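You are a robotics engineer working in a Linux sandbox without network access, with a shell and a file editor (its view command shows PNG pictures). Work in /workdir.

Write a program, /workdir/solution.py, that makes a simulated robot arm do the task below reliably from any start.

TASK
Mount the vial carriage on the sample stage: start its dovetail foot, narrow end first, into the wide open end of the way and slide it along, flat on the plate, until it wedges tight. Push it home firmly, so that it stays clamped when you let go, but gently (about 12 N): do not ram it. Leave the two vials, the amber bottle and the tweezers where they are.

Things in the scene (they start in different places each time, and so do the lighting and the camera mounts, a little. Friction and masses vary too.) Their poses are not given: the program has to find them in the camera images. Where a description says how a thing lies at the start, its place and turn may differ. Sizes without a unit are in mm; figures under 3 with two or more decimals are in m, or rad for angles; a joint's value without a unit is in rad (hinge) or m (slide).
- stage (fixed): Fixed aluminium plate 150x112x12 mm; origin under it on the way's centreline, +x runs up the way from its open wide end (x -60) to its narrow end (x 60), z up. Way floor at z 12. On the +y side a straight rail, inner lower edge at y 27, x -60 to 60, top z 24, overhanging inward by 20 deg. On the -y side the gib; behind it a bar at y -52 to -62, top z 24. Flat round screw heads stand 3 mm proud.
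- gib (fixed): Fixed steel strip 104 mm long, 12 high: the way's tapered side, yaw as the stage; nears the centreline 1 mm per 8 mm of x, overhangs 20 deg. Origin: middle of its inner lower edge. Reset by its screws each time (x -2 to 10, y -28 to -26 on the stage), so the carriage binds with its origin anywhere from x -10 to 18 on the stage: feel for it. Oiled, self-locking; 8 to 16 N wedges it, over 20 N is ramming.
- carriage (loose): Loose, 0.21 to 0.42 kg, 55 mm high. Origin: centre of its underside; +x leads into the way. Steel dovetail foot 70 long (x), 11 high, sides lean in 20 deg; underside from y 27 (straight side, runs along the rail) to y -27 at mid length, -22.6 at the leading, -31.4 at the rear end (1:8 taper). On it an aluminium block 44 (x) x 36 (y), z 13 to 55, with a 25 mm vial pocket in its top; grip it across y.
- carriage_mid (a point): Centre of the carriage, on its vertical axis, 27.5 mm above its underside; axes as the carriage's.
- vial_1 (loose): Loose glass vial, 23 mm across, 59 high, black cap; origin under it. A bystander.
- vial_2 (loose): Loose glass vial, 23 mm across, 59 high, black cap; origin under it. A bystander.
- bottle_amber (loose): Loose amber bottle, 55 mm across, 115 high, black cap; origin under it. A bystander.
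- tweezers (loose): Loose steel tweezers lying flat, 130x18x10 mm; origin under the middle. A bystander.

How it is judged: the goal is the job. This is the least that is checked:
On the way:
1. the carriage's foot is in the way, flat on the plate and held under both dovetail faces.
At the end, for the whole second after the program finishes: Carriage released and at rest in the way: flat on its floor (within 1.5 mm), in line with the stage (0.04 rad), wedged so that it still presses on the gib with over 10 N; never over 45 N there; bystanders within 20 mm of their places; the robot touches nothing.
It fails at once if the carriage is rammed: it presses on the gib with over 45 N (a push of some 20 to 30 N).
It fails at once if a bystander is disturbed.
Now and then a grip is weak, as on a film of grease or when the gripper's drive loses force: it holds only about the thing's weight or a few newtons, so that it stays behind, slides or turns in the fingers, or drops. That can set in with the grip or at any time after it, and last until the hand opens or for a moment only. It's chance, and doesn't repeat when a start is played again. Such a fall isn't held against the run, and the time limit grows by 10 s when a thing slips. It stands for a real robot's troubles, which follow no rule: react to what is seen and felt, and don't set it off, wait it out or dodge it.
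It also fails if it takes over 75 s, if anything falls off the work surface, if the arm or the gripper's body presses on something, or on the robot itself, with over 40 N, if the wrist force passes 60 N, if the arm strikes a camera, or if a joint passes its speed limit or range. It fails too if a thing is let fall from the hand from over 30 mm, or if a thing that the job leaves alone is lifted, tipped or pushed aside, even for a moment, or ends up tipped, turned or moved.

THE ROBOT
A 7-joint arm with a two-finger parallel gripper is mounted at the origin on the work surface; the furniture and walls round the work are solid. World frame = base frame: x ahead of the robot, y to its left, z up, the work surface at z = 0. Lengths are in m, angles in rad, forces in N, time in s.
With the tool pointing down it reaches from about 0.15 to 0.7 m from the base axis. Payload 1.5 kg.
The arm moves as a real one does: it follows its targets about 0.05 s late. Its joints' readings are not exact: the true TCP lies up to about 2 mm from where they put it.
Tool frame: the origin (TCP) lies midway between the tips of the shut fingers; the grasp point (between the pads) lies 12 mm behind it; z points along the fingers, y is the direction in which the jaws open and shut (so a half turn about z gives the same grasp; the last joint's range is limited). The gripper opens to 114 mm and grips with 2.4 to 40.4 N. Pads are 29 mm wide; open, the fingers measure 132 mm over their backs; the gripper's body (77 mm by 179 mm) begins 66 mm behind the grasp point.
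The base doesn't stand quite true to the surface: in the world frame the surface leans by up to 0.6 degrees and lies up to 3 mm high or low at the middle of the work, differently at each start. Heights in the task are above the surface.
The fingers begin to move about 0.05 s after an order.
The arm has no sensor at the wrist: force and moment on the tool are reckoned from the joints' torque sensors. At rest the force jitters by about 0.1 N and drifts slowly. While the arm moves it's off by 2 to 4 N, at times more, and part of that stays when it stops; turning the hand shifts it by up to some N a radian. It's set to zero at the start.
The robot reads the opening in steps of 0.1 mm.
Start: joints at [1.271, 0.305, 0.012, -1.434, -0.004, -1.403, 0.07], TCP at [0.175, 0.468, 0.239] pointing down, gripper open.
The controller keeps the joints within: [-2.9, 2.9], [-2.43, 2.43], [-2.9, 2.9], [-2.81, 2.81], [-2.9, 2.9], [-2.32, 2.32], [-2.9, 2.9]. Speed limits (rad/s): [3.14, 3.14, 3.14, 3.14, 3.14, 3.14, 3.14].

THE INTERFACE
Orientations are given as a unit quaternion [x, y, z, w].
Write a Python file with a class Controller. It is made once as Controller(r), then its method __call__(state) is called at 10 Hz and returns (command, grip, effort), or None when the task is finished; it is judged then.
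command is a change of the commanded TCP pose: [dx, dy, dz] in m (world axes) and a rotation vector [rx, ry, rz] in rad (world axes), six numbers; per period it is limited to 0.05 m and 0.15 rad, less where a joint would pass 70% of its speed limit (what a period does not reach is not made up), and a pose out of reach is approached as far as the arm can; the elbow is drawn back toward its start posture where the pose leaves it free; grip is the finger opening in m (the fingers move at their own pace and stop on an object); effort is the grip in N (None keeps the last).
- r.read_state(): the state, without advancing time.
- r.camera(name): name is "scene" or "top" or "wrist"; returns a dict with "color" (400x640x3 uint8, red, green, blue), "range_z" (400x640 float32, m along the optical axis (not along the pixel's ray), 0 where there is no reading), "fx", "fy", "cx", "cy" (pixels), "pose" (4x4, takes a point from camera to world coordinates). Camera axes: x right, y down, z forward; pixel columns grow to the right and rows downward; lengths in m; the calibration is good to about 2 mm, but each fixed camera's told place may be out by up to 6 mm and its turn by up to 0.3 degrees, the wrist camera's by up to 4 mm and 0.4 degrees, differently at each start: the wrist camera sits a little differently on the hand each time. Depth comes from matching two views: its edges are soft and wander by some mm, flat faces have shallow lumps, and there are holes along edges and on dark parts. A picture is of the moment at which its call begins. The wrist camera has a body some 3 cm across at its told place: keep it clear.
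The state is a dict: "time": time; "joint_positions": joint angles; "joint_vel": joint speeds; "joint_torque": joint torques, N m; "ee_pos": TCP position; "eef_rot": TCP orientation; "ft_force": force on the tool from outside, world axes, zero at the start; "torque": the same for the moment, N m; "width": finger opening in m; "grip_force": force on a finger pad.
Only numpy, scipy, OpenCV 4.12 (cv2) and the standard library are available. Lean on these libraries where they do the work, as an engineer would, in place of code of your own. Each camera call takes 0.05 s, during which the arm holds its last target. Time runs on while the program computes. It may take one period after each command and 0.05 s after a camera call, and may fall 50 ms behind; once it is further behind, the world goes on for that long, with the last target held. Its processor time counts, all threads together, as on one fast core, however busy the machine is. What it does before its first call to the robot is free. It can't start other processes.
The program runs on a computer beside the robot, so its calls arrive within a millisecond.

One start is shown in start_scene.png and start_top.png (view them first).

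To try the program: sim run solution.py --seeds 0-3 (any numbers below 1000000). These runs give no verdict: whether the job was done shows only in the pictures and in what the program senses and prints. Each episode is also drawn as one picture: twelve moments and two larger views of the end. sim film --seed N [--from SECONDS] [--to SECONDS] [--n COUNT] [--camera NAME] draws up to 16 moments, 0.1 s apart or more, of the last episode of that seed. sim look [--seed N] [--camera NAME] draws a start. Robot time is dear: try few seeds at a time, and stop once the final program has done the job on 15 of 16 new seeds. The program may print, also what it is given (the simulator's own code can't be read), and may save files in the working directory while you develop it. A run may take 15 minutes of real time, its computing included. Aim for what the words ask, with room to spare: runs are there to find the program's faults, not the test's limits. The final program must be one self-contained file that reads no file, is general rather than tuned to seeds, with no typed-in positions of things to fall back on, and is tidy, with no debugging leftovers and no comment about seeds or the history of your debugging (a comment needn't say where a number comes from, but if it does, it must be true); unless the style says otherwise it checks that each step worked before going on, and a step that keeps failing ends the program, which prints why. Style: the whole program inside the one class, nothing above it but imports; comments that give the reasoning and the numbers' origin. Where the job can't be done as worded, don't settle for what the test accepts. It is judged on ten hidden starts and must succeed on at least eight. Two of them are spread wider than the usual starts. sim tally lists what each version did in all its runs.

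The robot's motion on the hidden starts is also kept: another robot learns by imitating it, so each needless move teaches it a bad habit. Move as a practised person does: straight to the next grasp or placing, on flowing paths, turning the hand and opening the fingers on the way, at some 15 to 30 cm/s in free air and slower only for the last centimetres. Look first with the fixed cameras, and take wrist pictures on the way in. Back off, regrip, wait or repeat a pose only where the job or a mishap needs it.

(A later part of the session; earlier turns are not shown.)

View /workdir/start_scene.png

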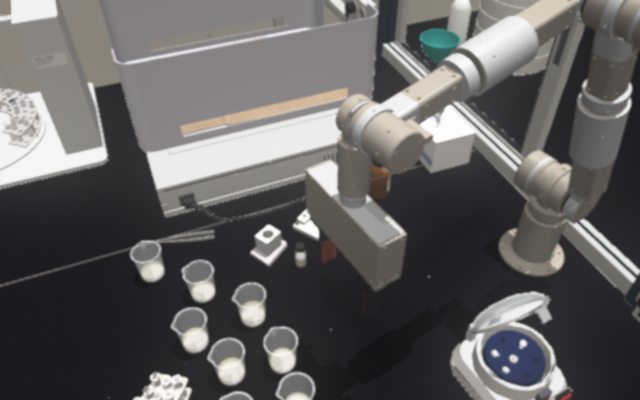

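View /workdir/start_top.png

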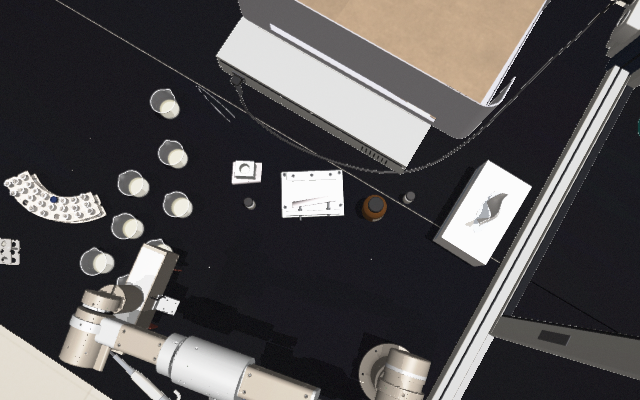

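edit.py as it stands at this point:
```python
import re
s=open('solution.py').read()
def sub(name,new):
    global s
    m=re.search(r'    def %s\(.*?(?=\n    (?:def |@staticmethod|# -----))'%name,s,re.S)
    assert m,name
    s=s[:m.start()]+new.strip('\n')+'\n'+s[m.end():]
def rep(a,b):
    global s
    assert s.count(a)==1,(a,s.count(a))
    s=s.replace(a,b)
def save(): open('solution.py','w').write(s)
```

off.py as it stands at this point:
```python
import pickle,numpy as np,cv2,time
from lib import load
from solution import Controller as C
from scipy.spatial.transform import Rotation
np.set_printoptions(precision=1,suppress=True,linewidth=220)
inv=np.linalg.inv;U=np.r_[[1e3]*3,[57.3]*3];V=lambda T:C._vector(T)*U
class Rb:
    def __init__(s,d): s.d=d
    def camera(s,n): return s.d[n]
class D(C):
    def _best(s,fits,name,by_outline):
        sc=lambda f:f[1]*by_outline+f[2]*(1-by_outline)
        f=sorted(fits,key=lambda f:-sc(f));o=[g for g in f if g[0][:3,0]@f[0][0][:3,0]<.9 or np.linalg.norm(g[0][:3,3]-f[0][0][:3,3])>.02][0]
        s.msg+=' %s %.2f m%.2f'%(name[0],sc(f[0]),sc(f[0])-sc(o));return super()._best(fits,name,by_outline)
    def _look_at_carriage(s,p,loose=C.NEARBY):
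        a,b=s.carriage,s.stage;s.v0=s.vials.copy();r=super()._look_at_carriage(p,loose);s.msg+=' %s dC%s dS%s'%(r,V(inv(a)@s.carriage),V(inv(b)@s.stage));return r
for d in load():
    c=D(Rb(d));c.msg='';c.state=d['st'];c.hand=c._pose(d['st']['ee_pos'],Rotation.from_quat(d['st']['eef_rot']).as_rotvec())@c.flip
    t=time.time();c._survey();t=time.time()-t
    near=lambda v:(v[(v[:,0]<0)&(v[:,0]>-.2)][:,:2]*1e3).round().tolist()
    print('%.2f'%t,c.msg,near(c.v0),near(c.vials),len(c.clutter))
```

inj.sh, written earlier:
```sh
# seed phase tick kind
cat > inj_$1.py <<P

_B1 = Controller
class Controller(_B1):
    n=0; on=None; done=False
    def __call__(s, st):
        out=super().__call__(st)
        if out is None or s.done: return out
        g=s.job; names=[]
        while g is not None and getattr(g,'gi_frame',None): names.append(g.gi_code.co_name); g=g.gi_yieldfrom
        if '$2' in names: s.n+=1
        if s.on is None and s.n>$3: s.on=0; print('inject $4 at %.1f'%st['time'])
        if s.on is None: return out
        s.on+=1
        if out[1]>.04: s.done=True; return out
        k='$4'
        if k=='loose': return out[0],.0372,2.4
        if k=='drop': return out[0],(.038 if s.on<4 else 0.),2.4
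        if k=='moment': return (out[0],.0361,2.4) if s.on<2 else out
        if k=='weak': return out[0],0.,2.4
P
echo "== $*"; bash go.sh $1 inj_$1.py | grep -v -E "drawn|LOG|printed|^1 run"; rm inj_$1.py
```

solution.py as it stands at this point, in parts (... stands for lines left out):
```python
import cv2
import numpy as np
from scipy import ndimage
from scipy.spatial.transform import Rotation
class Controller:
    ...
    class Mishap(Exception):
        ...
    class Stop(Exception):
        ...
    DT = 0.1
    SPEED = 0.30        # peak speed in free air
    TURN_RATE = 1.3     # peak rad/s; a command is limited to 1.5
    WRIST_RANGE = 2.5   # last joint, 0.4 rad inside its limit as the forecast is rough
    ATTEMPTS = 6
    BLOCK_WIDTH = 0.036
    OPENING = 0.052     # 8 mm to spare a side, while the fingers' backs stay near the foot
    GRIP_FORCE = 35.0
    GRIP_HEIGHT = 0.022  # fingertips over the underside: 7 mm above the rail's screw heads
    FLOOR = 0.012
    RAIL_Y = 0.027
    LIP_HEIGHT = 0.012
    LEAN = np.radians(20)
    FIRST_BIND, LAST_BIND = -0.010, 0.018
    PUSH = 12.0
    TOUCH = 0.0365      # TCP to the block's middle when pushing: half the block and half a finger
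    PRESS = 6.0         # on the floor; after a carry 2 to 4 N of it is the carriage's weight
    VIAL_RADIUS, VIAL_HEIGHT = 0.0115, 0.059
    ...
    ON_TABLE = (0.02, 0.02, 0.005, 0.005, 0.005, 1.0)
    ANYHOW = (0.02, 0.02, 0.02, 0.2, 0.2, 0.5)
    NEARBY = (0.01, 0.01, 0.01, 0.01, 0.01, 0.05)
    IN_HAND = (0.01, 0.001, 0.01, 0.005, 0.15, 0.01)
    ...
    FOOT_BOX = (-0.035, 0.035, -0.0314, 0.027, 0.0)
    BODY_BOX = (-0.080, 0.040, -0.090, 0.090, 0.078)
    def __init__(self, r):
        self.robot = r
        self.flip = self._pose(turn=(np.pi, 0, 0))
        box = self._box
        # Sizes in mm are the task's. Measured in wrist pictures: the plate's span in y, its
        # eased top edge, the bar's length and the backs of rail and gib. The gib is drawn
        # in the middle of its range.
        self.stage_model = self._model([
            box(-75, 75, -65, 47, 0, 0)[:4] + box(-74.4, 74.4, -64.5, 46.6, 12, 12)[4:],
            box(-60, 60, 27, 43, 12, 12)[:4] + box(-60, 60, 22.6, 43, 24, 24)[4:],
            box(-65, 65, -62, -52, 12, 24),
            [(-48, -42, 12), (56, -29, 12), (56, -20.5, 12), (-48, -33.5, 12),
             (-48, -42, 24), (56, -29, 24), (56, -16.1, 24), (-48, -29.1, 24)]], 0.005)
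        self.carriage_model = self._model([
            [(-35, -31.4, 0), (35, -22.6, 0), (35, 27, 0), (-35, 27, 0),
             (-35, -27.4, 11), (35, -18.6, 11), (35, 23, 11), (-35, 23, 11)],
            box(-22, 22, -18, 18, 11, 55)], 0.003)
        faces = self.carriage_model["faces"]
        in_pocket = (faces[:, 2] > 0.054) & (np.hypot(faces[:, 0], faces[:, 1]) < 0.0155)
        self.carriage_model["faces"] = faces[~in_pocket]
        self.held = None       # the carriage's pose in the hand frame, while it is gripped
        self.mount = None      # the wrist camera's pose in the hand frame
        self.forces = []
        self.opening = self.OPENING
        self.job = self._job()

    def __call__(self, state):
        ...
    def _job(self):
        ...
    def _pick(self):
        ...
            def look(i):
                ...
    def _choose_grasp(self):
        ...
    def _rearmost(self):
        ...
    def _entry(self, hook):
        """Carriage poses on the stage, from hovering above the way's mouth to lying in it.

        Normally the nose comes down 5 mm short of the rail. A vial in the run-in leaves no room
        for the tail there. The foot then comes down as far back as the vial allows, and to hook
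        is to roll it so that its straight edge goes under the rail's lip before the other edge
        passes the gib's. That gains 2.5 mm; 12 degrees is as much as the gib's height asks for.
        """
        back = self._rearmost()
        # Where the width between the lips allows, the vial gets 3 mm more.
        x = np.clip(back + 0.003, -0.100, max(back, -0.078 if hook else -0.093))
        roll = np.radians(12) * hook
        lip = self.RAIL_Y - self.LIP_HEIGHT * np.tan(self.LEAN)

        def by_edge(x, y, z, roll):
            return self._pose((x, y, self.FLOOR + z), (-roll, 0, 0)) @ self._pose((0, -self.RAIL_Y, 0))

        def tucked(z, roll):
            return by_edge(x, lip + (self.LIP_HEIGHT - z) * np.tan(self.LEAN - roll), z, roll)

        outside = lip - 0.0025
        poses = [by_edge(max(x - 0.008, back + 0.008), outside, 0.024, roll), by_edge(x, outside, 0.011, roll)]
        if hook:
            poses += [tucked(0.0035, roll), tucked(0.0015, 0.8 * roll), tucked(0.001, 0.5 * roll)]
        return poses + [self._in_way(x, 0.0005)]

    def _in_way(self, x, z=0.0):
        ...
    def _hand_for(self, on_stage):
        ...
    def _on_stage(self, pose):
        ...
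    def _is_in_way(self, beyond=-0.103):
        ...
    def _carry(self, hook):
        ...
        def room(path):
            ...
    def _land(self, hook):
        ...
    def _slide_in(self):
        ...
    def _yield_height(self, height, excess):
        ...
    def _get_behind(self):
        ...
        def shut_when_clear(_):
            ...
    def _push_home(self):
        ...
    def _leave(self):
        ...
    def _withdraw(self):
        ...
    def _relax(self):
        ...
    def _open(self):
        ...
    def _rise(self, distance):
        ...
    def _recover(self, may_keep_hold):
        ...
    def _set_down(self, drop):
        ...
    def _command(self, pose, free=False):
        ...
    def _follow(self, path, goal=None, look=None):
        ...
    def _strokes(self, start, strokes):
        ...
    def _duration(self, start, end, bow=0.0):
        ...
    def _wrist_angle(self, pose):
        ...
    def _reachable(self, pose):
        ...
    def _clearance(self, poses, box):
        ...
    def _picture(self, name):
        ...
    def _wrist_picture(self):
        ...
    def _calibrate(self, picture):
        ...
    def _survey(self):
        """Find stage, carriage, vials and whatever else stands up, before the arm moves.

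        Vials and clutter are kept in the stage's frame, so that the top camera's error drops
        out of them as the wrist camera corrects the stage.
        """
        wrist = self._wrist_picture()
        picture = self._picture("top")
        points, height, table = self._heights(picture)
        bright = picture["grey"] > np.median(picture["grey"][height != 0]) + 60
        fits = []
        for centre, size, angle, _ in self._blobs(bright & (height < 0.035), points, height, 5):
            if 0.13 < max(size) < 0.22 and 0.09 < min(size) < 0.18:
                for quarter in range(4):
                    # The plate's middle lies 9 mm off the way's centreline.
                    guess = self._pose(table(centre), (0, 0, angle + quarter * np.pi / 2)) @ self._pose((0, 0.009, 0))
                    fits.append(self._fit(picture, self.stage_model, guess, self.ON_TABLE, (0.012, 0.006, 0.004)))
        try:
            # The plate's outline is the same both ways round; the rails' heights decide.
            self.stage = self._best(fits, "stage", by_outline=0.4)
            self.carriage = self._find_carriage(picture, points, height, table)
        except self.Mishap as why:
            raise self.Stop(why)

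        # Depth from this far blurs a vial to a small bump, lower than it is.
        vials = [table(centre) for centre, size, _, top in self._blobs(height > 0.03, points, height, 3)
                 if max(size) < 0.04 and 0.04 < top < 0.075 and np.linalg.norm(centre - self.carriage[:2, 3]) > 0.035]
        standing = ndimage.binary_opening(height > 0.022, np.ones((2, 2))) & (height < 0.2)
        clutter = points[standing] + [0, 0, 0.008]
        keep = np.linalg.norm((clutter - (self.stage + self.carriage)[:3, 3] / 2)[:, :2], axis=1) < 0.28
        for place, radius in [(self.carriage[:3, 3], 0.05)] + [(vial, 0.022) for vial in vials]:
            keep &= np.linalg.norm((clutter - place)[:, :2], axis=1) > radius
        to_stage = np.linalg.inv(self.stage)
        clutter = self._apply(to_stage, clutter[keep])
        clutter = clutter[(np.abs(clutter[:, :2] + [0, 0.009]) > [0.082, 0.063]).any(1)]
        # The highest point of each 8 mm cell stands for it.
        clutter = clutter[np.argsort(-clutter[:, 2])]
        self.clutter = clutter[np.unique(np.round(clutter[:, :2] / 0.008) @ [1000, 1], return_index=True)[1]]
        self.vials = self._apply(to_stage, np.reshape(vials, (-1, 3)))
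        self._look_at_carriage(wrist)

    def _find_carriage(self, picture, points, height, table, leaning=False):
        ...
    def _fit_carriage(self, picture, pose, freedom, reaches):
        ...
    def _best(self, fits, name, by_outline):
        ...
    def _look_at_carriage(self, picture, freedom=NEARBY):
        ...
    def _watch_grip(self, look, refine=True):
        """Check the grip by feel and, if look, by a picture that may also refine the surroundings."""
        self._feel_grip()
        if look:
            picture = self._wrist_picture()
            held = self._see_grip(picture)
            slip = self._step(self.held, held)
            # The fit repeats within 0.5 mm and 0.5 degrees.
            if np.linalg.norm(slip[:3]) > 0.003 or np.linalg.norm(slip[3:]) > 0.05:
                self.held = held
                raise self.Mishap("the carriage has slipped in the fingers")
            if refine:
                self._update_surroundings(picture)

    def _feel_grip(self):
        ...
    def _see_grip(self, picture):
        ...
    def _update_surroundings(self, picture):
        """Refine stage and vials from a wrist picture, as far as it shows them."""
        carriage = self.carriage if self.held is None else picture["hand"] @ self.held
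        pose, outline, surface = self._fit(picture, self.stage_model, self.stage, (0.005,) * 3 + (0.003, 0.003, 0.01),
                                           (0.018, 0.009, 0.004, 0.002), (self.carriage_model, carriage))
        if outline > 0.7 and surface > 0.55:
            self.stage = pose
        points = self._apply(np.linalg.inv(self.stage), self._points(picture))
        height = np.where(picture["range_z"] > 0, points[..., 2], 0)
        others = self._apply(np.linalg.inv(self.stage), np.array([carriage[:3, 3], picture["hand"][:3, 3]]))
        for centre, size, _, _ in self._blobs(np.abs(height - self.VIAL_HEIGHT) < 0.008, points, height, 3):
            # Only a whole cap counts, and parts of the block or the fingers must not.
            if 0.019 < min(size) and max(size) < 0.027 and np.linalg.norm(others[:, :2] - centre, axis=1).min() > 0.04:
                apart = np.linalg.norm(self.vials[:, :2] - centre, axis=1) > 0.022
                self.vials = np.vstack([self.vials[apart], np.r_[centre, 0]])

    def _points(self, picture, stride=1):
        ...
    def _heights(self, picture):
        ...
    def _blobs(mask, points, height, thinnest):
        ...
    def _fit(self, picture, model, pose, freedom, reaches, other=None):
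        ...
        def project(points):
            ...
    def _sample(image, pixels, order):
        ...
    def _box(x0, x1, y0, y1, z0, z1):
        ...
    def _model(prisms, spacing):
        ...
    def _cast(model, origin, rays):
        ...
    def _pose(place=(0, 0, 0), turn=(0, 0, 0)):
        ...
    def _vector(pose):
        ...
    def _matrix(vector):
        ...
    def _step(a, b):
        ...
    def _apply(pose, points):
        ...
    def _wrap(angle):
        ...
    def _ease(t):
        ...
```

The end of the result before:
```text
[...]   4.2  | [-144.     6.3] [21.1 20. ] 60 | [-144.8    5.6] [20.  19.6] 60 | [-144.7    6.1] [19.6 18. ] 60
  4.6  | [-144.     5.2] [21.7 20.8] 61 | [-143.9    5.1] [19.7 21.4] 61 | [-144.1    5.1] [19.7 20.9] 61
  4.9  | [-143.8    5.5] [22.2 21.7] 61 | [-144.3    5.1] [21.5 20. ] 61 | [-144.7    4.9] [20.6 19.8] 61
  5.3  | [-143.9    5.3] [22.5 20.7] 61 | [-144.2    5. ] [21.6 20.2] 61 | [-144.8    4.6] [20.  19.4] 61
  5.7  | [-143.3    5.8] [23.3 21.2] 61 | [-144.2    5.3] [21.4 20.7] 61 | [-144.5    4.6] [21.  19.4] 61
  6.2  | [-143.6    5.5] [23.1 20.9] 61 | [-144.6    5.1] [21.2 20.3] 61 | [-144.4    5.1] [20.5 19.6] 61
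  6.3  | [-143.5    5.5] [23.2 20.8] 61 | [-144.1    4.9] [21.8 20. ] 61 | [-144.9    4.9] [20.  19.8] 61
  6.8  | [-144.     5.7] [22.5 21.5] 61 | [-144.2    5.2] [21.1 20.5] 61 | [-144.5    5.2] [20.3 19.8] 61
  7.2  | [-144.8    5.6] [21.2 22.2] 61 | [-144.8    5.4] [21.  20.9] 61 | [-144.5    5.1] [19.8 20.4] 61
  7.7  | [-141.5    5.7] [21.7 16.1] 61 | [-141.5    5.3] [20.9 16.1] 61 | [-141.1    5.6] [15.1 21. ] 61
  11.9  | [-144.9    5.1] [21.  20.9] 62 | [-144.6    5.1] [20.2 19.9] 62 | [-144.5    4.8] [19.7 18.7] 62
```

```bash
cd /workdir; cat > e6.py <<'E'
from edit import *
rep('''        for centre, size, _, _ in self._blobs(np.abs(height - self.VIAL_HEIGHT) < 0.008, points, height, 3):
            # Only a whole cap counts, and parts of the block or the fingers must not.
            if 0.019 < min(size) and max(size) < 0.027 and np.linalg.norm(others[:, :2] - centre, axis=1).min() > 0.04:
                apart = np.linalg.norm(self.vials[:, :2] - centre, axis=1) > 0.022
                self.vials = np.vstack([self.vials[apart], np.r_[centre, 0]])
''','''        for centre, size, _, top in self._blobs(height > self.VIAL_HEIGHT - 0.005, points, height, 3):
            # Only a whole cap standing free counts: one partly hidden joins up with what hides it.
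            if (0.016 < min(size) and max(size) < 0.026 and top < self.VIAL_HEIGHT + 0.007
                    and np.linalg.norm(others[:, :2] - centre, axis=1).min() > 0.04):
                self.caps = np.vstack([self.caps, centre])
                same = self.caps[np.linalg.norm(self.caps - centre, axis=1) < 0.015]
                apart = np.linalg.norm(self.vials[:, :2] - centre, axis=1) > 0.022
                self.vials = np.vstack([self.vials[apart], np.r_[np.median(same, axis=0), 0]])
''')
rep("        self.forces = []\n","        self.caps = np.empty((0, 2))  # every sighting of a vial's cap, on the stage\n        self.forces = []\n")
rep("outside, 0.024, roll)","outside, 0.026, roll)")
rep("> 0.026:\n                raise","> 0.022:\n                raise")
save()
E
python3 e6.py; sed -n 1,480p solution.py
```

```text
import cv2
import numpy as np
from scipy import ndimage
from scipy.spatial.transform import Rotation


class Controller:
    """Mounts the vial carriage in the stage's dovetail way.

    The top camera finds everything roughly; wrist pictures taken on the way refine it by
    fitting the known shapes. The job is one generator that yields a command per period.

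    Poses are 4x4 matrices or 6-vectors (x, y, z, roll, pitch, yaw). The "hand" frame is the
    tool frame turned over about x, so that its z points up like the carriage's.
    """

    class Mishap(Exception):
        """A step did not work; the job goes on from what is seen then."""

    class Stop(Exception):
        """The job cannot go on."""

    DT = 0.1
    SPEED = 0.30        # peak speed in free air
    TURN_RATE = 1.3     # peak rad/s; a command is limited to 1.5
    WRIST_RANGE = 2.5   # last joint, 0.4 rad inside its limit as the forecast is rough
    ATTEMPTS = 6

    BLOCK_WIDTH = 0.036
    OPENING = 0.052     # 8 mm to spare a side, while the fingers' backs stay near the foot
    GRIP_FORCE = 35.0
    GRIP_HEIGHT = 0.022  # fingertips over the underside: 7 mm above the rail's screw heads

    FLOOR = 0.012
    RAIL_Y = 0.027
    LIP_HEIGHT = 0.012
    LEAN = np.radians(20)
    FIRST_BIND, LAST_BIND = -0.010, 0.018
    PUSH = 12.0
    TOUCH = 0.0365      # TCP to the block's middle when pushing: half the block and half a finger
    PRESS = 6.0         # on the floor; after a carry 2 to 4 N of it is the carriage's weight
    VIAL_RADIUS, VIAL_HEIGHT = 0.0115, 0.059

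    # Spreads of a fit's prior (x, y, z, roll, pitch, yaw).
    ON_TABLE = (0.02, 0.02, 0.005, 0.005, 0.005, 1.0)
    ANYHOW = (0.02, 0.02, 0.02, 0.2, 0.2, 0.5)
    NEARBY = (0.01, 0.01, 0.01, 0.01, 0.01, 0.05)
    IN_HAND = (0.01, 0.001, 0.01, 0.005, 0.15, 0.01)

    # Boxes (x0, x1, y0, y1, underside) checked against obstacles: the carriage in its own
    # frame, and the gripper's body, with the bracket on its back, in the hand's.
    FOOT_BOX = (-0.035, 0.035, -0.0314, 0.027, 0.0)
    BODY_BOX = (-0.080, 0.040, -0.090, 0.090, 0.078)

    def __init__(self, r):
        self.robot = r
        self.flip = self._pose(turn=(np.pi, 0, 0))
        box = self._box
        # Sizes in mm are the task's. Measured in wrist pictures: the plate's span in y, its
        # eased top edge, the bar's length and the backs of rail and gib. The gib is drawn
        # in the middle of its range.
        self.stage_model = self._model([
            box(-75, 75, -65, 47, 0, 0)[:4] + box(-74.4, 74.4, -64.5, 46.6, 12, 12)[4:],
            box(-60, 60, 27, 43, 12, 12)[:4] + box(-60, 60, 22.6, 43, 24, 24)[4:],
            box(-65, 65, -62, -52, 12, 24),
            [(-48, -42, 12), (56, -29, 12), (56, -20.5, 12), (-48, -33.5, 12),
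             (-48, -42, 24), (56, -29, 24), (56, -16.1, 24), (-48, -29.1, 24)]], 0.005)
        self.carriage_model = self._model([
            [(-35, -31.4, 0), (35, -22.6, 0), (35, 27, 0), (-35, 27, 0),
             (-35, -27.4, 11), (35, -18.6, 11), (35, 23, 11), (-35, 23, 11)],
            box(-22, 22, -18, 18, 11, 55)], 0.003)
        faces = self.carriage_model["faces"]
        in_pocket = (faces[:, 2] > 0.054) & (np.hypot(faces[:, 0], faces[:, 1]) < 0.0155)
        self.carriage_model["faces"] = faces[~in_pocket]
        self.held = None       # the carriage's pose in the hand frame, while it is gripped
        self.mount = None      # the wrist camera's pose in the hand frame
        self.caps = np.empty((0, 2))  # every sighting of a vial's cap, on the stage
        self.forces = []
        self.opening = self.OPENING
        self.job = self._job()

    def __call__(self, state):
        self.state = state
        self.hand = self._pose(state["ee_pos"], Rotation.from_quat(state["eef_rot"]).as_rotvec()) @ self.flip
        self.forces.append(np.array(state["ft_force"]))
        if self.held is not None:
            self.carriage = self.hand @ self.held
        return next(self.job, None)

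    # ------------------------------------------------------------------ the job

    def _job(self):
        self.target = self.previous = self.hand
        for attempt in range(self.ATTEMPTS):
            try:
                if attempt == 0:
                    self._survey()
                else:
                    yield from self._recover(may_keep_hold=attempt == 1)
                # With its middle past x -35 mm there is room on the plate to push from behind.
                if not self._is_in_way(beyond=-0.035):
                    if self.held is None:
                        yield from self._pick()
                    if not self._is_in_way():
                        # The gib can begin at x -54 mm, which the nose reaches from x -89 mm.
                        # Pictures on the way may yet show the vial nearer.
                        hook = self._rearmost() > -0.093
                        yield from self._carry(hook)
                        yield from self._land(hook or self._rearmost() > -0.090)
                    yield from self._slide_in()
                yield from self._get_behind()
                yield from self._push_home()
                yield from self._leave()
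                return
            except self.Mishap as why:
                print(f"{self.state['time']:.1f} s: {why}")
            except self.Stop as why:
                print(f"Stopped: {why}")
                return
        print(f"Stopped: the carriage is not mounted after {self.ATTEMPTS} attempts")

    def _pick(self):
        """Reach over the carriage and down round its block in one sweep, and grip."""
        if self.carriage[2, 2] < np.cos(np.radians(28)):
            raise self.Stop("the carriage has toppled")
        start = self._vector(self.target)
        grasp = self._choose_grasp()
        goal = lambda: self.carriage @ grasp
        end = self._reachable(goal())
        offset = np.abs(self._vector(np.linalg.inv(goal()) @ self.target))
        if (offset < [0.025, 0.006, 0.05, 0.15, 0.5, 0.15]).all():
            # After a slip the open fingers may still straddle the block.
            yield from self._follow(self._strokes(start, [(end, 0, self._duration(start, end) + 0.3)]))
        else:
            # 75 mm up, the fingertips are clear of the block, the vials and the beakers.
            hover = end + np.r_[0.075 * self.carriage[:3, 2], 0, 0, 0]
            if start[2] < hover[2] - 0.01:
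                yield from self._rise(hover[2] - start[2])
                start = self._vector(self.target)
            reach = self._duration(start, hover)
            path = self._strokes(start, [(hover, 0, reach), (end, reach - 0.3, 1.0)])

            def look(i):
                # A picture halts the arm for a moment, so it waits until the reach has slowed.
                if i == round((reach - 0.3) / self.DT) and not self._look_at_carriage(self._wrist_picture()):
                    raise self.Mishap("the carriage is not where it was expected")

            yield from self._follow(path, goal, look)
        self.free_force = np.mean(self.forces[-3:], axis=0)
        self.opening = 0.0
        for _ in range(10):
            width = self.state["width"]
            yield self._command(self.target)
            if abs(self.state["width"] - width) < 0.005 and self.state["grip_force"] > 1:
                break
        self.held = np.linalg.inv(self.hand) @ self.carriage
        self._feel_grip()
        self.held = self._see_grip(self._wrist_picture())

    def _choose_grasp(self):
        """The hand's pose on the carriage: of the two ways round, the one that turns least."""
        options = []
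        for turn in (0, np.pi):
            for height in self.GRIP_HEIGHT + np.array([0, 0.006, 0.012]):
                grasp = self._pose((0, 0, height), (0, 0, turn))
                places = [self.carriage, self.stage @ self._pose((-0.1, 0, self.FLOOR)),
                          self.stage @ self._pose((self.LAST_BIND, 0, self.FLOOR))]
                poses = np.array([self._reachable(place @ grasp) for place in places])
                strain = max(abs(self._wrist_angle(pose)) for pose in poses) - self.WRIST_RANGE
                crowding = 0.008 - self._clearance(poses, self.BODY_BOX).min()
                turning = np.abs(np.diff(np.r_[self._vector(self.target)[5], poses[:, 5]])).sum()
                options.append((turning + 10 * height + 100 * max(strain, 0) + 1000 * max(crowding, 0), grasp))
        return min(options, key=lambda option: option[0])[1]

    def _rearmost(self):
        """The least x at which the carriage can come down with its tail 3.5 mm clear of the vials."""
        keep_off, back = self.VIAL_RADIUS + 0.0035, -1.0
        for x, y, _ in self.vials:
            aside = max(y - self.RAIL_Y, -0.039 - y, 0)  # the tail spans y -39 to 27 mm at most
            if x < -0.085 and aside < keep_off:
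                back = max(back, x + np.sqrt(keep_off ** 2 - aside ** 2) + 0.035)
        return back

    def _entry(self, hook):
        """Carriage poses on the stage, from hovering above the way's mouth to lying in it.

        Normally the nose comes down 5 mm short of the rail. A vial in the run-in leaves no room
        for the tail there. The foot then comes down as far back as the vial allows, and to hook
        is to roll it so that its straight edge goes under the rail's lip before the other edge
        passes the gib's. That gains 2.5 mm; 12 degrees is as much as the gib's height asks for.
        """
        back = self._rearmost()
        # Where the width between the lips allows, the vial gets 3 mm more.
        x = np.clip(back + 0.003, -0.100, max(back, -0.078 if hook else -0.093))
        roll = np.radians(12) * hook
        lip = self.RAIL_Y - self.LIP_HEIGHT * np.tan(self.LEAN)

        def by_edge(x, y, z, roll):
            return self._pose((x, y, self.FLOOR + z), (-roll, 0, 0)) @ self._pose((0, -self.RAIL_Y, 0))

        def tucked(z, roll):
            return by_edge(x, lip + (self.LIP_HEIGHT - z) * np.tan(self.LEAN - roll), z, roll)

        outside = lip - 0.0025
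        poses = [by_edge(max(x - 0.008, back + 0.008), outside, 0.026, roll), by_edge(x, outside, 0.011, roll)]
        if hook:
            poses += [tucked(0.0035, roll), tucked(0.0015, 0.8 * roll), tucked(0.001, 0.5 * roll)]
        return poses + [self._in_way(x, 0.0005)]

    def _in_way(self, x, z=0.0):
        """Flat in the way at x, midway between the rail and the nearest the gib can be."""
        return self._pose((x, min(x - self.FIRST_BIND, 0) / 16, self.FLOOR + z))

    def _hand_for(self, on_stage):
        return self.stage @ on_stage @ np.linalg.inv(self.held)

    def _on_stage(self, pose):
        return self._vector(np.linalg.inv(self.stage) @ pose)

    def _is_in_way(self, beyond=-0.103):
        """Whether the foot lies in the way, at least its nose. Let go there, its tail may have sunk."""
        x, y, z, roll, pitch, yaw = self._on_stage(self.carriage)
        return (beyond < x < 0.035 and abs(y) < 0.012 and z < self.FLOOR + 0.004
                and abs(roll) < 0.12 and abs(pitch) < 0.3 and abs(yaw) < 0.25)

    def _carry(self, hook):
        """Take the carriage to the way's mouth, low and round obstacles so a drop does no harm."""
        goal = lambda: self._hand_for(self._entry(hook)[0])
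        start, end = self._vector(self.target), self._reachable(goal())
        across = np.array([start[1] - end[1], end[0] - start[0], 0, 0, 0, 0])
        across /= np.linalg.norm(across) + 1e-9

        def room(path):
            carried = self._vector(self._matrix(path) @ self.held)
            return np.minimum(self._clearance(carried, self.FOOT_BOX), self._clearance(path, self.BODY_BOX))

        wanted = np.minimum(room(np.array([start, end])).min(0), 0.012) - 0.002
        options = []
        for extra in (0, 0.036, 0.060):  # above the rails, the vials, the beakers
            rise = np.array([0, 0, max(end[2] + extra - start[2], 0.015), 0, 0, 0])
            over = end + [0, 0, extra, 0, 0, 0]
            lift = self._duration(start, start + rise) + 0.1
            for bow in (0, -0.025, 0.025, -0.05, 0.05, -0.08, 0.08):
                travel = self._duration(start + rise, over, bow)
                strokes = [(start + rise, 0, lift), (over, 0.6 * lift, travel)]
                if extra:
                    strokes.append((end, 0.6 * lift + travel - 0.2, 0.6))
                path = self._strokes(start, strokes)
                done = self._ease((self.DT * np.arange(1, len(path) + 1) - 0.6 * lift) / travel)
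                path += np.outer(4 * bow * done * (1 - done), across)
                options.append((abs(bow) + 3 * extra + 100 * max((wanted - room(path)).max(), 0), path))
        path = min(options, key=lambda option: option[0])[1]
        yield from self._follow(path, goal, lambda i: self._watch_grip(look=i % 3 == 2))
        self._watch_grip(look=True)

    def _land(self, hook):
        """Lower the foot onto the way's floor."""
        self.free_force = np.mean(self.forces[-4:], axis=0)
        knots = [self._vector(self.target)] + [self._reachable(self._hand_for(pose)) for pose in self._entry(hook)[1:]]
        # A turn counts by how far it moves the foot's far edge, 50 mm off.
        lengths = np.linalg.norm(np.diff(knots, axis=0) * [1, 1, 1, 0.05, 0.05, 0.05], axis=1)
        along = np.r_[0, np.cumsum(lengths)]
        count = int(along[-1] / 0.022 / self.DT) + 1
        # Slowest at the end, where the foot is among the steel.
        for i, s in enumerate(along[-1] * self._ease((np.arange(1, count + 1) / count) ** 0.75)):
            self._watch_grip(look=i % 4 == 3)
            load = (self.forces[-1] - self.free_force)[2]
            if load > 15:
                break
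            point = np.array([np.interp(s, along, values) for values in np.transpose(knots)])
            yield self._command(self._matrix(point), free=load < 4)
        if not self._is_in_way():
            raise self.Mishap("the foot did not come down onto the way's floor")

    def _slide_in(self):
        """Slide the foot along the floor to just short of where it can bind, and let go."""
        x, y, _, roll, pitch, _ = self._on_stage(self.target @ self.held)
        if max(abs(roll), abs(pitch)) > 0.04:
            # A tail that has sunk is raised before the foot is moved along.
            start, level = self._vector(self.target), self._reachable(self._hand_for(self._in_way(x, 0.0005)))
            yield from self._follow(self._strokes(start, [(level, 0, 0.8)]), look=lambda i: self._watch_grip(i % 3 == 2))
            y = self._in_way(x)[1, 3]
        aside, height = y - self._in_way(x)[1, 3], 0.0
        end = self.FIRST_BIND - 0.008
        count = int(1.5 * (end - x) / 0.09 / self.DT) + 2
        for i, x in enumerate(x + (end - x) * self._ease(np.arange(1, count + 1) / count)):
            self._watch_grip(look=(count - i) % 4 == 2, refine=False)
            along, _, up = (self.forces[-1] - self.free_force) @ self.stage[:3, :3]
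            if along < -11:
                raise self.Mishap("the foot has caught on something short of the wedge")
            # The foot is pressed down only once its middle nears the plate, which begins at x -75 mm.
            if up > self.PRESS or x > -0.080:
                height = self._yield_height(height, up - self.PRESS)
            aside *= 0.6
            if i == count - 1:
                self.opening = self.OPENING
            yield self._command(self._hand_for(self._pose((0, aside, 0)) @ self._in_way(x, height)))
        yield from self._open()

    def _yield_height(self, height, excess):
        """Next offset in height, given the excess force upward. The arm takes about 5 N a mm that way."""
        return np.clip(height + 0.00008 * excess, -0.003, 0.003)

    def _get_behind(self):
        """Bring the shut fingertips behind the block.

        The last push is not made in the grip: the pads would hold the foot a few tenths of a
        degree aslant, and wedged like that it settles and comes loose when let go. Pushed from
        behind it seats itself. The hand leans back so that the tips touch, low on the block.
        """
        x, y = self._on_stage(self.carriage)[:2]
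        way_round = 0 if self.hand[:3, 0] @ self.stage[:3, 0] > 0 else np.pi
        end = self._reachable(self.stage @ self._pose((x - self.TOUCH - 0.006, y / 2, self.FLOOR + self.GRIP_HEIGHT),
                                                      (0, -np.radians(5), 0)) @ self._pose(turn=(0, 0, way_round)))
        start = self._vector(self.target)
        if start[2] - end[2] < 0.035:
            path = self._strokes(start, [(end, 0, self._duration(start, end) + 0.1)])
        else:
            hover = np.r_[end[:2], start[2], end[3:]]
            across = self._duration(start, hover)
            path = self._strokes(start, [(hover, 0, across), (end, across - 0.1, self._duration(hover, end) + 0.2)])

        def shut_when_clear(_):
            if self._on_stage(self.target)[0] < x - self.TOUCH + 0.003:
                self.opening = 0.006

        yield from self._follow(path, look=shut_when_clear)
        for _ in range(10):
            if self.state["width"] < 0.030:
                return
            yield self._command(self.target)
        yield from self._open()
        raise self.Mishap("the fingers did not shut behind the block")

    def _push_home(self):
        """Push the carriage up the way until the wedge takes the full push."""
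        start, along, up = self.target, self.stage[:3, 0], self.stage[:3, 2]
        travel, height, track = 0.0, 0.0, []
        for i in range(80):
            at = self._on_stage(self.hand)[0] + self.TOUCH
            track.append((at, -self.forces[-1] @ along, self.forces[-1] @ up))
            # The force reading's offset depends on the motion, so the wedge's share is taken
            # against the last stretch of moving forward freely.
            free = [sample for sample in track[1:] if at - 0.020 < sample[0] < at - 0.001] or track[:2]
            _, push, lift = np.array(track[-1]) - np.median(free, axis=0)
            if push > self.PUSH - 1 and at - track[max(i - 2, 0)][0] < 0.001:
                break
            if at > self.LAST_BIND + 0.008 or travel - (at - track[0][0]) > 0.022:
                raise self.Mishap("the wedge does not resist as it should")
            # The arm gives about 1 mm per N along the way (measured), so at 25 mm/s the push grows
            # by 2.5 N a period, and half the missing force in mm closes in without overshoot.
            travel += min(0.025 * self.DT, 0.0005 * (self.PUSH - push))
            # Friction at the tips must bear down on the block, never lift it.
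            if push > 4:
                height = self._yield_height(height, lift - 3)
            yield self._command(self._pose(travel * along + height * up) @ start)
        else:
            raise self.Mishap("the push did not build up")
        self.carriage = self.stage @ self._pose((at, 0, self.FLOOR))
        if at < self.FIRST_BIND - 0.006:
            raise self.Mishap("the carriage has stuck short of the wedge")
        print(f"Wedged at x {1000 * at:.1f} mm with {push:.1f} N")

    def _leave(self):
        """Ease off, rise clear, and see that the carriage has stayed seated."""
        wedged = self._on_stage(self.carriage)[0]
        yield from self._withdraw()
        if not self._look_at_carriage(self._wrist_picture()):
            raise self.Mishap("the carriage is not where it was left")
        x, y, z, roll, pitch, yaw = self._on_stage(self.carriage)
        # The limits are what the picture can tell on metal against metal.
        if wedged - x > 0.005 or abs(y) > 0.003 or abs(z - self.FLOOR) > 0.002 or max(abs(roll), abs(pitch), abs(yaw)) > 0.05:
            raise self.Mishap("the carriage has not stayed seated")

    def _withdraw(self):
        """From pushing: back off the block and sweep up, opening the fingers to see past them."""
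        start = self._vector(self.target)
        clear = self._reachable(self.hand) - np.r_[0.008 * self.stage[:3, 0], 0, 0, 0]
        path = self._strokes(start, [(clear, 0, 0.5), (clear + [0, 0, 0.065, 0, 0, 0], 0.35, 0.7)])
        for i, point in enumerate(path):
            if i == 4:
                self.opening = self.OPENING
            yield self._command(self._matrix(point))

    def _relax(self):
        """Take the spring out of the arm by bringing its target to where the hand is."""
        for point in self._strokes(self._vector(self.target), [(self._reachable(self.hand), 0, 0.2)]):
            yield self._command(self._matrix(point))

    def _open(self):
        self.opening, self.held = self.OPENING, None
        for _ in range(10):
            yield self._command(self.target)
            if self.state["width"] > self.BLOCK_WIDTH + 0.008:
                return
        raise self.Stop("the fingers do not open")

    def _rise(self, distance):
        """Draw the hand back along its fingers."""
        start = self._vector(self.target)
        end = start + np.r_[distance * self.target[:3, 2], 0, 0, 0]
        yield from self._follow(self._strokes(start, [(end, 0, self._duration(start, end))]))

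    def _recover(self, may_keep_hold):
        """After a mishap: go on if the grip has caught again, else let go and find the carriage."""
        if self.held is not None:
            yield from self._relax()
            try:
                # Held against the last sighting, this shows whether it is still slipping.
                self._watch_grip(look=True)
                steady = True
            except self.Mishap:
                steady = False
            self.carriage = self.hand @ self.held
            corners = self._apply(np.linalg.inv(self.stage) @ self.carriage, self.carriage_model["edges"][:, :3])
            drop = corners[:, 2].min()
            # Higher than the rails it can only be hanging in the fingers.
            if steady and may_keep_hold and drop > 0.026 and self.held[2, 3] > -0.04 and self.held[2, 2] > 0.95:
                return
            if not self._is_in_way():
                yield from self._set_down(drop)
            yield from self._open()
        elif self.opening < self.BLOCK_WIDTH:
            yield from self._withdraw()
        else:
            yield from self._relax()
        picture = self._wrist_picture()
        if not self._look_at_carriage(picture, self.ANYHOW):
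            yield from self._rise(max(0.14 - self.hand[2, 3], 0.02))
            picture = self._wrist_picture()
            self.carriage = self._find_carriage(picture, *self._heights(picture), leaning=True)

    def _set_down(self, drop):
        """Lower the hand by drop at most, until the carriage or a finger meets something."""
        if abs(self.state["width"] - self.BLOCK_WIDTH) > 0.003:
            return
        free = np.mean(self.forces[-2:], axis=0)[2]
        # The fingertips stay above the table, as a weak grip slides down the block unfelt.
        lowest = self.stage[2, 3] + self.GRIP_HEIGHT
        for _ in range(int(min(drop, self.hand[2, 3] - lowest) / 0.002)):
            if self.forces[-1][2] - free > 6:
                break
            yield self._command(self._pose((0, 0, -0.002)) @ self.target)

    # ------------------------------------------------------------------ motion

    def _command(self, pose, free=False):
        """The command that takes the hand's target to pose.

        In free air the record of the target is drawn toward where the hand shows it to be (half
        a period behind), which makes up for joint friction and for what a period did not reach.
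        """
        if free:
            expected = self._step(self.target, self.previous) / 2
            error = 0.15 * (self._step(self.target, self.hand) - expected)
        else:
            error = 0.0
        step = self._step(self.target, pose)
        step /= max(1, np.linalg.norm(step[:3]) / 0.035, np.linalg.norm(step[3:]) / 0.14)
        self.previous = self.target
        self.target = self._pose(self.previous[:3, 3] + step[:3], step[3:])
        self.target[:3, :3] = self.target[:3, :3] @ self.previous[:3, :3]
        return step - error, self.opening, self.GRIP_FORCE

    def _follow(self, path, goal=None, look=None):
        """Run along path, easing it over toward goal() as pictures move the goal."""
        shift, free = np.zeros(6), self.forces[-1]
        for i, point in enumerate(path):
            # Twice what the reading's error and the carriage's weight come to.
            if np.linalg.norm(self.forces[-1] - free) > 16:
                raise self.Mishap("the hand has run into something")
            if look:
                look(i)
            if goal:
                wanted = self._vector(goal()) - path[-1]
                wanted[3:] = self._wrap(wanted[3:])
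                shift += (wanted - shift) * max(0.35, 1 / (len(path) - i))
            yield self._command(self._matrix(point + shift), free=True)

    def _strokes(self, start, strokes):
```

```bash
cd /workdir; cat > e7.py <<'E'
from edit import *
sub('_pick','''
    def _pick(self):
        """Reach over the carriage and down round its block in one sweep, and grip."""
        # Resting on the plate's edge or a rail it leans by 15 degrees or so.
        if self.carriage[2, 2] < np.cos(np.radians(28)):
            raise self.Stop("the carriage has toppled")
        grasp = self._choose_grasp()

        def goal():
            return self.carriage @ grasp

        # After a slip the open fingers may still straddle the block. If not, they come from
        # 75 mm above the grasp, where their tips are clear of block, vials and beakers.
        offset = np.abs(self._vector(np.linalg.inv(goal()) @ self.target))
        straddling = (offset < [0.025, 0.006, 0.05, 0.15, 0.5, 0.15]).all()
        above = 0.075 * self.carriage[:3, 2]
        too_low = (goal()[:3, 3] + above - self.target[:3, 3])[2]
        if not straddling and too_low > 0.01:
            yield from self._rise(too_low)
        start, end = self._vector(self.target), self._reachable(goal())
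        if straddling:
            yield from self._follow(self._strokes(start, [(end, 0, self._duration(start, end) + 0.3)]))
        else:
            hover = end + np.r_[above, 0, 0, 0]
            reach = self._duration(start, hover)

            def look(i):
                # A picture halts the arm for a moment, so it waits until the reach has slowed.
                if i == round((reach - 0.3) / self.DT) and not self._look_at_carriage(self._wrist_picture()):
                    raise self.Mishap("the carriage is not where it was expected")

            yield from self._follow(self._strokes(start, [(hover, 0, reach), (end, reach - 0.3, 1.0)]), goal, look)
        self.free_force = np.mean(self.forces[-3:], axis=0)
        self.opening = 0.0
        for _ in range(10):
            width = self.state["width"]
            yield self._command(self.target)
            if abs(self.state["width"] - width) < 0.005 and self.state["grip_force"] > 1:
                break
        self.held = np.linalg.inv(self.hand) @ self.carriage
        self._feel_grip()
        self.held = self._see_grip(self._wrist_picture())
''')
rep('''        """The hand's pose on the carriage: of the two ways round, the one that turns least."""
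''','''        """The hand's pose on the carriage: of the two ways round, the one that turns least.

        The last joint's range and room for the gripper's body come first; for that room the
        grip may move up the block.
        """
''')
rep('''                options.append((turning + 10 * height + 100 * max(strain, 0) + 1000 * max(crowding, 0), grasp))
''','''                cost = turning + 10 * height + 100 * max(strain, 0) + 1000 * max(crowding, 0)
                options.append((cost, grasp))
''')
rep('''passes the gib's. That gains 2.5 mm; 12 degrees is as much as the gib's height asks for.''','''passes the gib's. At 12 degrees the one edge is near the floor while the other is still
        above the gib, and the foot needs 2.5 mm less width between the lips.''')
rep('''        goal = lambda: self._hand_for(self._entry(hook)[0])
''','''        def goal():
            return self._hand_for(self._entry(hook)[0])

''')
rep('''        wanted = np.minimum(room(''','''        # The hand sways by up to 8 mm (measured), so 10 mm of room is asked for, or nearly what
        # the two ends have. Of the paths that give it, the lowest and straightest is taken.
        wanted = np.minimum(room(''')
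rep('''            if load > 15:
''','''            if load > 15:  # far more than the carriage's weight: it has met something
''')
rep('''            if push > self.PUSH - 1 and at - track[max(i - 2, 0)][0] < 0.001:
                break
            if at > self.LAST_BIND + 0.008 or travel - (at - track[0][0]) > 0.022:
                raise self.Mishap("the wedge does not resist as it should")
            # The arm gives about 1 mm per N along the way (measured), so at 25 mm/s the push grows
            # by 2.5 N a period, and half the missing force in mm closes in without overshoot.
''','''            # That stretch had about 1 N of floor friction in it already.
            if push > self.PUSH - 1 and at - track[max(i - 2, 0)][0] < 0.001:
                break
            # The arm lags by 2 mm and gives 0.9 to 1.3 mm per N along the way (measured), so
            # stopping at 19 mm keeps the push under 20 N even if the reading is wrong.
            if travel - (at - track[0][0]) > 0.019:
                break
            if at > self.LAST_BIND + 0.008:
                raise self.Mishap("the wedge does not resist where it should")
            # At 25 mm/s the push grows by some 2.5 N a period; going on by half the missing
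            # force in mm closes in without overshoot.
''')
rep("travel += min(0.025 * self.DT, 0.0005 * (self.PUSH - push))","travel += np.clip(0.0005 * (self.PUSH - push), -0.001, 0.025 * self.DT)")
rep('''        if wedged - x > 0.005 or abs(y) > 0.003 or abs(z - self.FLOOR) > 0.002 or max(abs(roll), abs(pitch), abs(yaw)) > 0.05:
''','''        if (abs(x - wedged) > 0.005 or abs(y) > 0.003 or abs(z - self.FLOOR) > 0.002
                or max(abs(roll), abs(pitch), abs(yaw)) > 0.04):
''')
rep('''        In free air the record of the target is drawn toward where the hand shows it to be (half
        a period behind), which makes up for joint friction and for what a period did not reach.
''','''        In free air a share of the hand's error against where it should be (half a period behind)
        is added, which makes up for sag, joint friction and what a period did not reach.
''')
rep('''    FLOOR = 0.012
''','''    # From the task's description; places are in the stage's frame.
    FLOOR = 0.012
''')
rep('''    PUSH = 12.0
    TOUCH''','''    PUSH = 12.0
    VIAL_RADIUS, VIAL_HEIGHT = 0.0115, 0.059

    TOUCH''')
rep('''carriage's weight
    VIAL_RADIUS, VIAL_HEIGHT = 0.0115, 0.059
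''','''carriage's weight
''')
rep("    GRIP_FORCE = 35.0\n","    GRIP_FORCE = 35.0   # nearly all there is: the block is solid metal\n")
rep('''            self.carriage = self._find_carriage(picture, points, height, table)
''','''            try:
                self.carriage = self._find_carriage(picture, points, height, table)
            except self.Mishap:
                # What the hand hides from above lies in the wrist camera's view.
                self.carriage = self._find_carriage(wrist, *self._heights(wrist))
''')
rep("            # The fit repeats within 0.5 mm and 0.5 degrees.","            # The fit repeats within about 1 mm and 1 degree.")
rep('''            yield from self._follow(self._strokes(start, [(level, 0, 0.8)]), look=lambda i: self._watch_grip(i % 3 == 2))
''','''            path = self._strokes(start, [(level, 0, 0.8)])
            yield from self._follow(path, look=lambda i: self._watch_grip(look=i % 3 == 2))
''')
rep("        count = int(1.5 * (end - x) / 0.09 / self.DT) + 2\n","        count = int(1.5 * (end - x) / 0.09 / self.DT) + 2  # 9 cm/s at the most\n")
rep("        count = int(along[-1] / 0.022 / self.DT) + 1\n        # Slowest at the end,","        count = int(along[-1] / 0.022 / self.DT) + 1\n        # 22 mm/s on average and slowest at the end,")
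save()
E
python3 e7.py; python3 off.py 2>&1| awk '{print $8}' | sort | uniq -c; bash inj.sh 28 _carry 16 drop; bash inj.sh 24 _land 8 loose; bash inj.sh 10 _carry 6 weak; sed -n '/--- seeing/,/def _points/p' solution.py
```

```text
      1 False
     39 True
== 28 _carry 16 drop
seed 28: ran (26.26 s, 0.16 s of it while the program computed)
  peaks (forces smoothed over 0.04 s; joint_speed as a share of its limit): {'wrist_N': 15.86, 'joint_speed': 0.44}
    3.5 s: the carriage has slipped in the fingers
    inject drop at 6.6
    6.9 s: the carriage is not in its place in the fingers
    10.1 s: the hand has run into something
    Wedged at x 2.1 mm with 11.3 N
== 24 _land 8 loose
seed 24: ran (18.47 s, 0.17 s of it while the program computed)
  peaks (forces smoothed over 0.04 s; joint_speed as a share of its limit): {'wrist_N': 12.85, 'joint_speed': 0.63}
    inject loose at 6.9
    7.2 s: the block is not between the fingers
    Wedged at x 3.4 mm with 11.3 N
== 10 _carry 6 weak
seed 10: ran (20.35 s, 0.15 s of it while the program computed)
  peaks (forces smoothed over 0.04 s; joint_speed as a share of its limit): {'wrist_N': 11.54, 'joint_speed': 0.39}
    inject weak at 3.8
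    7.8 s: the carriage has slipped in the fingers
    10.7 s: the carriage has slipped in the fingers
    Wedged at x 12.6 mm with 11.3 N
    # ------------------------------------------------------------------ seeing

    def _picture(self, name):
        picture = dict(self.robot.camera(name))
        depth = picture["range_z"]
        picture["grey"] = cv2.cvtColor(picture["color"], cv2.COLOR_RGB2GRAY).astype(np.float32)
        # The nearest reading round each pixel shows where something hides the shape sought.
        picture["near"] = cv2.erode(np.where(depth > 0, depth, np.float32(9)), np.ones((7, 7)))
        picture["filled"] = np.where(depth > 0, depth, cv2.dilate(depth, np.ones((7, 7))))
        picture["focal"] = np.array([picture["fx"], picture["fy"]])
        picture["centre"] = np.array([picture["cx"], picture["cy"]])
        return picture

    def _wrist_picture(self):
        picture = self._picture("wrist")
        if self.mount is None:
            self._calibrate(picture)
        picture["hand"] = picture["pose"] @ np.linalg.inv(self.told_mount)
        picture["pose"] = picture["hand"] @ self.mount
        return picture

    def _calibrate(self, picture):
        """Find how the camera really sits on the hand from the red finger pads in its view."""
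        self.told_mount = np.linalg.inv(self.hand) @ picture["pose"]
        colour = picture["color"].astype(np.float32)
        picture = dict(picture, grey=np.clip(3 * (colour[..., 0] - 1.3 * colour[..., 1]), 0, 255),
                       near=np.full_like(picture["near"], 9))
        # The pads' red part in mm, measured in wrist pictures.
        half = 500 * self.state["width"]
        pads = self._model([self._box(-13.5, 13.5, y, y + 2.7, 2, 49.5) for y in (half, -half - 2.7)], 0.003)
        seen, outline, _ = self._fit(picture, pads, self.hand, (0.01,) * 3 + (0.002,) * 3,
                                     (0.008, 0.004, 0.002, 0.001, 0.001))
        if outline < 0.6:
            raise self.Stop("the wrist camera does not show the finger pads")
        self.mount = np.linalg.inv(seen) @ picture["pose"]

    def _survey(self):
        """Find stage, carriage, vials and whatever else stands up, before the arm moves.

        Vials and clutter are kept in the stage's frame, so that the top camera's error drops
        out of them as the wrist camera corrects the stage.
        """
        wrist = self._wrist_picture()
        picture = self._picture("top")
        points, height, table = self._heights(picture)
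        bright = picture["grey"] > np.median(picture["grey"][height != 0]) + 60
        fits = []
        for centre, size, angle, _ in self._blobs(bright & (height < 0.035), points, height, 5):
            if 0.13 < max(size) < 0.22 and 0.09 < min(size) < 0.18:
                for quarter in range(4):
                    # The plate's middle lies 9 mm off the way's centreline.
                    guess = self._pose(table(centre), (0, 0, angle + quarter * np.pi / 2)) @ self._pose((0, 0.009, 0))
                    fits.append(self._fit(picture, self.stage_model, guess, self.ON_TABLE, (0.012, 0.006, 0.004)))
        try:
            # The plate's outline is the same both ways round; the rails' heights decide.
            self.stage = self._best(fits, "stage", by_outline=0.4)
            try:
                self.carriage = self._find_carriage(picture, points, height, table)
            except self.Mishap:
                # What the hand hides from above lies in the wrist camera's view.
                self.carriage = self._find_carriage(wrist, *self._heights(wrist))
        except self.Mishap as why:
            raise self.Stop(why)

        # Depth from this far blurs a vial to a small bump, lower than it is.
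        vials = [table(centre) for centre, size, _, top in self._blobs(height > 0.03, points, height, 3)
                 if max(size) < 0.04 and 0.04 < top < 0.075 and np.linalg.norm(centre - self.carriage[:2, 3]) > 0.035]
        standing = ndimage.binary_opening(height > 0.022, np.ones((2, 2))) & (height < 0.2)
        clutter = points[standing] + [0, 0, 0.008]
        keep = np.linalg.norm((clutter - (self.stage + self.carriage)[:3, 3] / 2)[:, :2], axis=1) < 0.28
        for place, radius in [(self.carriage[:3, 3], 0.05)] + [(vial, 0.022) for vial in vials]:
            keep &= np.linalg.norm((clutter - place)[:, :2], axis=1) > radius
        to_stage = np.linalg.inv(self.stage)
        clutter = self._apply(to_stage, clutter[keep])
        clutter = clutter[(np.abs(clutter[:, :2] + [0, 0.009]) > [0.082, 0.063]).any(1)]
        # The highest point of each 8 mm cell stands for it.
        clutter = clutter[np.argsort(-clutter[:, 2])]
        self.clutter = clutter[np.unique(np.round(clutter[:, :2] / 0.008) @ [1000, 1], return_index=True)[1]]
        self.vials = self._apply(to_stage, np.reshape(vials, (-1, 3)))
        self._look_at_carriage(wrist)

    def _find_carriage(self, picture, points, height, table, leaning=False):
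        """Try the carriage in every turn, and after a fall every lean, under each block-sized top."""
        leans = [(0, 0, 0)] + [(0.3, 0, 0), (-0.3, 0, 0), (0, 0.3, 0), (0, -0.3, 0)] * leaning
        fits = []
        # The cut lies under the pocket's floor and over the rails.
        for centre, size, angle, top in self._blobs((height > 0.029) & (height < 0.1), points, height, 3):
            near = not leaning or np.linalg.norm(centre - self.carriage[:2, 3]) < 0.12
            if near and 0.025 < min(size) and max(size) < 0.085 and top < 0.095:
                for lean in leans:
                    crown = self._pose(table(centre) + [0, 0, max(top - 0.004, 0.055) if leaning else 0.055], lean)
                    for eighth in range(8):
                        guess = crown @ self._pose((0, 0, -0.055), (0, 0, angle + eighth * np.pi / 4))
                        # A short fall does not turn it end for end.
                        if not leaning or guess[:3, 0] @ self.carriage[:3, 0] > 0.2:
                            fits.append(self._fit_carriage(picture, guess, self.ANYHOW if leaning else self.ON_TABLE,
                                                           (0.012, 0.008, 0.005, 0.003)))
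        # From afar depth blurs a thing this small, so its outline counts for more.
        return self._best(fits, "carriage", by_outline=0.5 if leaning else 0.75)

    def _fit_carriage(self, picture, pose, freedom, reaches):
        return self._fit(picture, self.carriage_model, pose, freedom, reaches, (self.stage_model, self.stage))

    def _best(self, fits, name, by_outline):
        scores = [by_outline * outline + (1 - by_outline) * surface for _, outline, surface in fits]
        if max(scores, default=0) < 0.7:
            raise self.Mishap(f"the {name} is not to be seen")
        return fits[np.argmax(scores)][0]

    def _look_at_carriage(self, picture, freedom=NEARBY):
        """Refine the carriage's pose from a wrist picture; False if it is not seen there."""
        self._update_surroundings(picture)
        reaches = (0.02, 0.014, 0.008, 0.004, 0.003, 0.002)
        pose, outline, surface = self._fit_carriage(picture, self.carriage, freedom, reaches)
        if outline < 0.55 or surface < 0.7:
            return False
        self.carriage = pose
        # Only the foot's taper tells nose from tail, and the top camera sees that barely.
        turned = self._fit_carriage(picture, pose @ self._pose(turn=(0, 0, np.pi)), freedom, reaches[-3:])
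        if turned[1] > max(outline + 0.12, 0.85) and not self._is_in_way():
            self.carriage = turned[0]
            raise self.Mishap("the carriage lies the other way round")
        return True

    def _watch_grip(self, look, refine=True):
        """Check the grip by feel and, if look, by a picture that may also refine the surroundings."""
        self._feel_grip()
        if look:
            picture = self._wrist_picture()
            held = self._see_grip(picture)
            slip = self._step(self.held, held)
            # The fit repeats within about 1 mm and 1 degree.
            if np.linalg.norm(slip[:3]) > 0.003 or np.linalg.norm(slip[3:]) > 0.05:
                self.held = held
                raise self.Mishap("the carriage has slipped in the fingers")
            if refine:
                self._update_surroundings(picture)

    def _feel_grip(self):
        if abs(self.state["width"] - self.BLOCK_WIDTH) > 0.003:
            raise self.Mishap("the block is not between the fingers")

    def _see_grip(self, picture):
        """The carriage's pose in the hand, as the picture shows it."""
        for reaches in ((0.006, 0.003, 0.002), (0.03, 0.02, 0.012, 0.006, 0.003, 0.002)):
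            pose, _, surface = self._fit_carriage(picture, picture["hand"] @ self.held, self.IN_HAND, reaches)
            if surface > 0.7:
                return np.linalg.inv(picture["hand"]) @ pose
        raise self.Mishap("the carriage is not in its place in the fingers")

    def _update_surroundings(self, picture):
        """Refine stage and vials from a wrist picture, as far as it shows them."""
        carriage = self.carriage if self.held is None else picture["hand"] @ self.held
        pose, outline, surface = self._fit(picture, self.stage_model, self.stage, (0.005,) * 3 + (0.003, 0.003, 0.01),
                                           (0.018, 0.009, 0.004, 0.002), (self.carriage_model, carriage))
        if outline > 0.7 and surface > 0.55:
            self.stage = pose
        points = self._apply(np.linalg.inv(self.stage), self._points(picture))
        height = np.where(picture["range_z"] > 0, points[..., 2], 0)
        others = self._apply(np.linalg.inv(self.stage), np.array([carriage[:3, 3], picture["hand"][:3, 3]]))
        for centre, size, _, top in self._blobs(height > self.VIAL_HEIGHT - 0.005, points, height, 3):
            # Only a whole cap standing free counts: one partly hidden joins up with what hides it.
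            if (0.016 < min(size) and max(size) < 0.026 and top < self.VIAL_HEIGHT + 0.007
                    and np.linalg.norm(others[:, :2] - centre, axis=1).min() > 0.04):
                self.caps = np.vstack([self.caps, centre])
                same = self.caps[np.linalg.norm(self.caps - centre, axis=1) < 0.015]
                apart = np.linalg.norm(self.vials[:, :2] - centre, axis=1) > 0.022
                self.vials = np.vstack([self.vials[apart], np.r_[np.median(same, axis=0), 0]])

    def _points(self, picture, stride=1):
```

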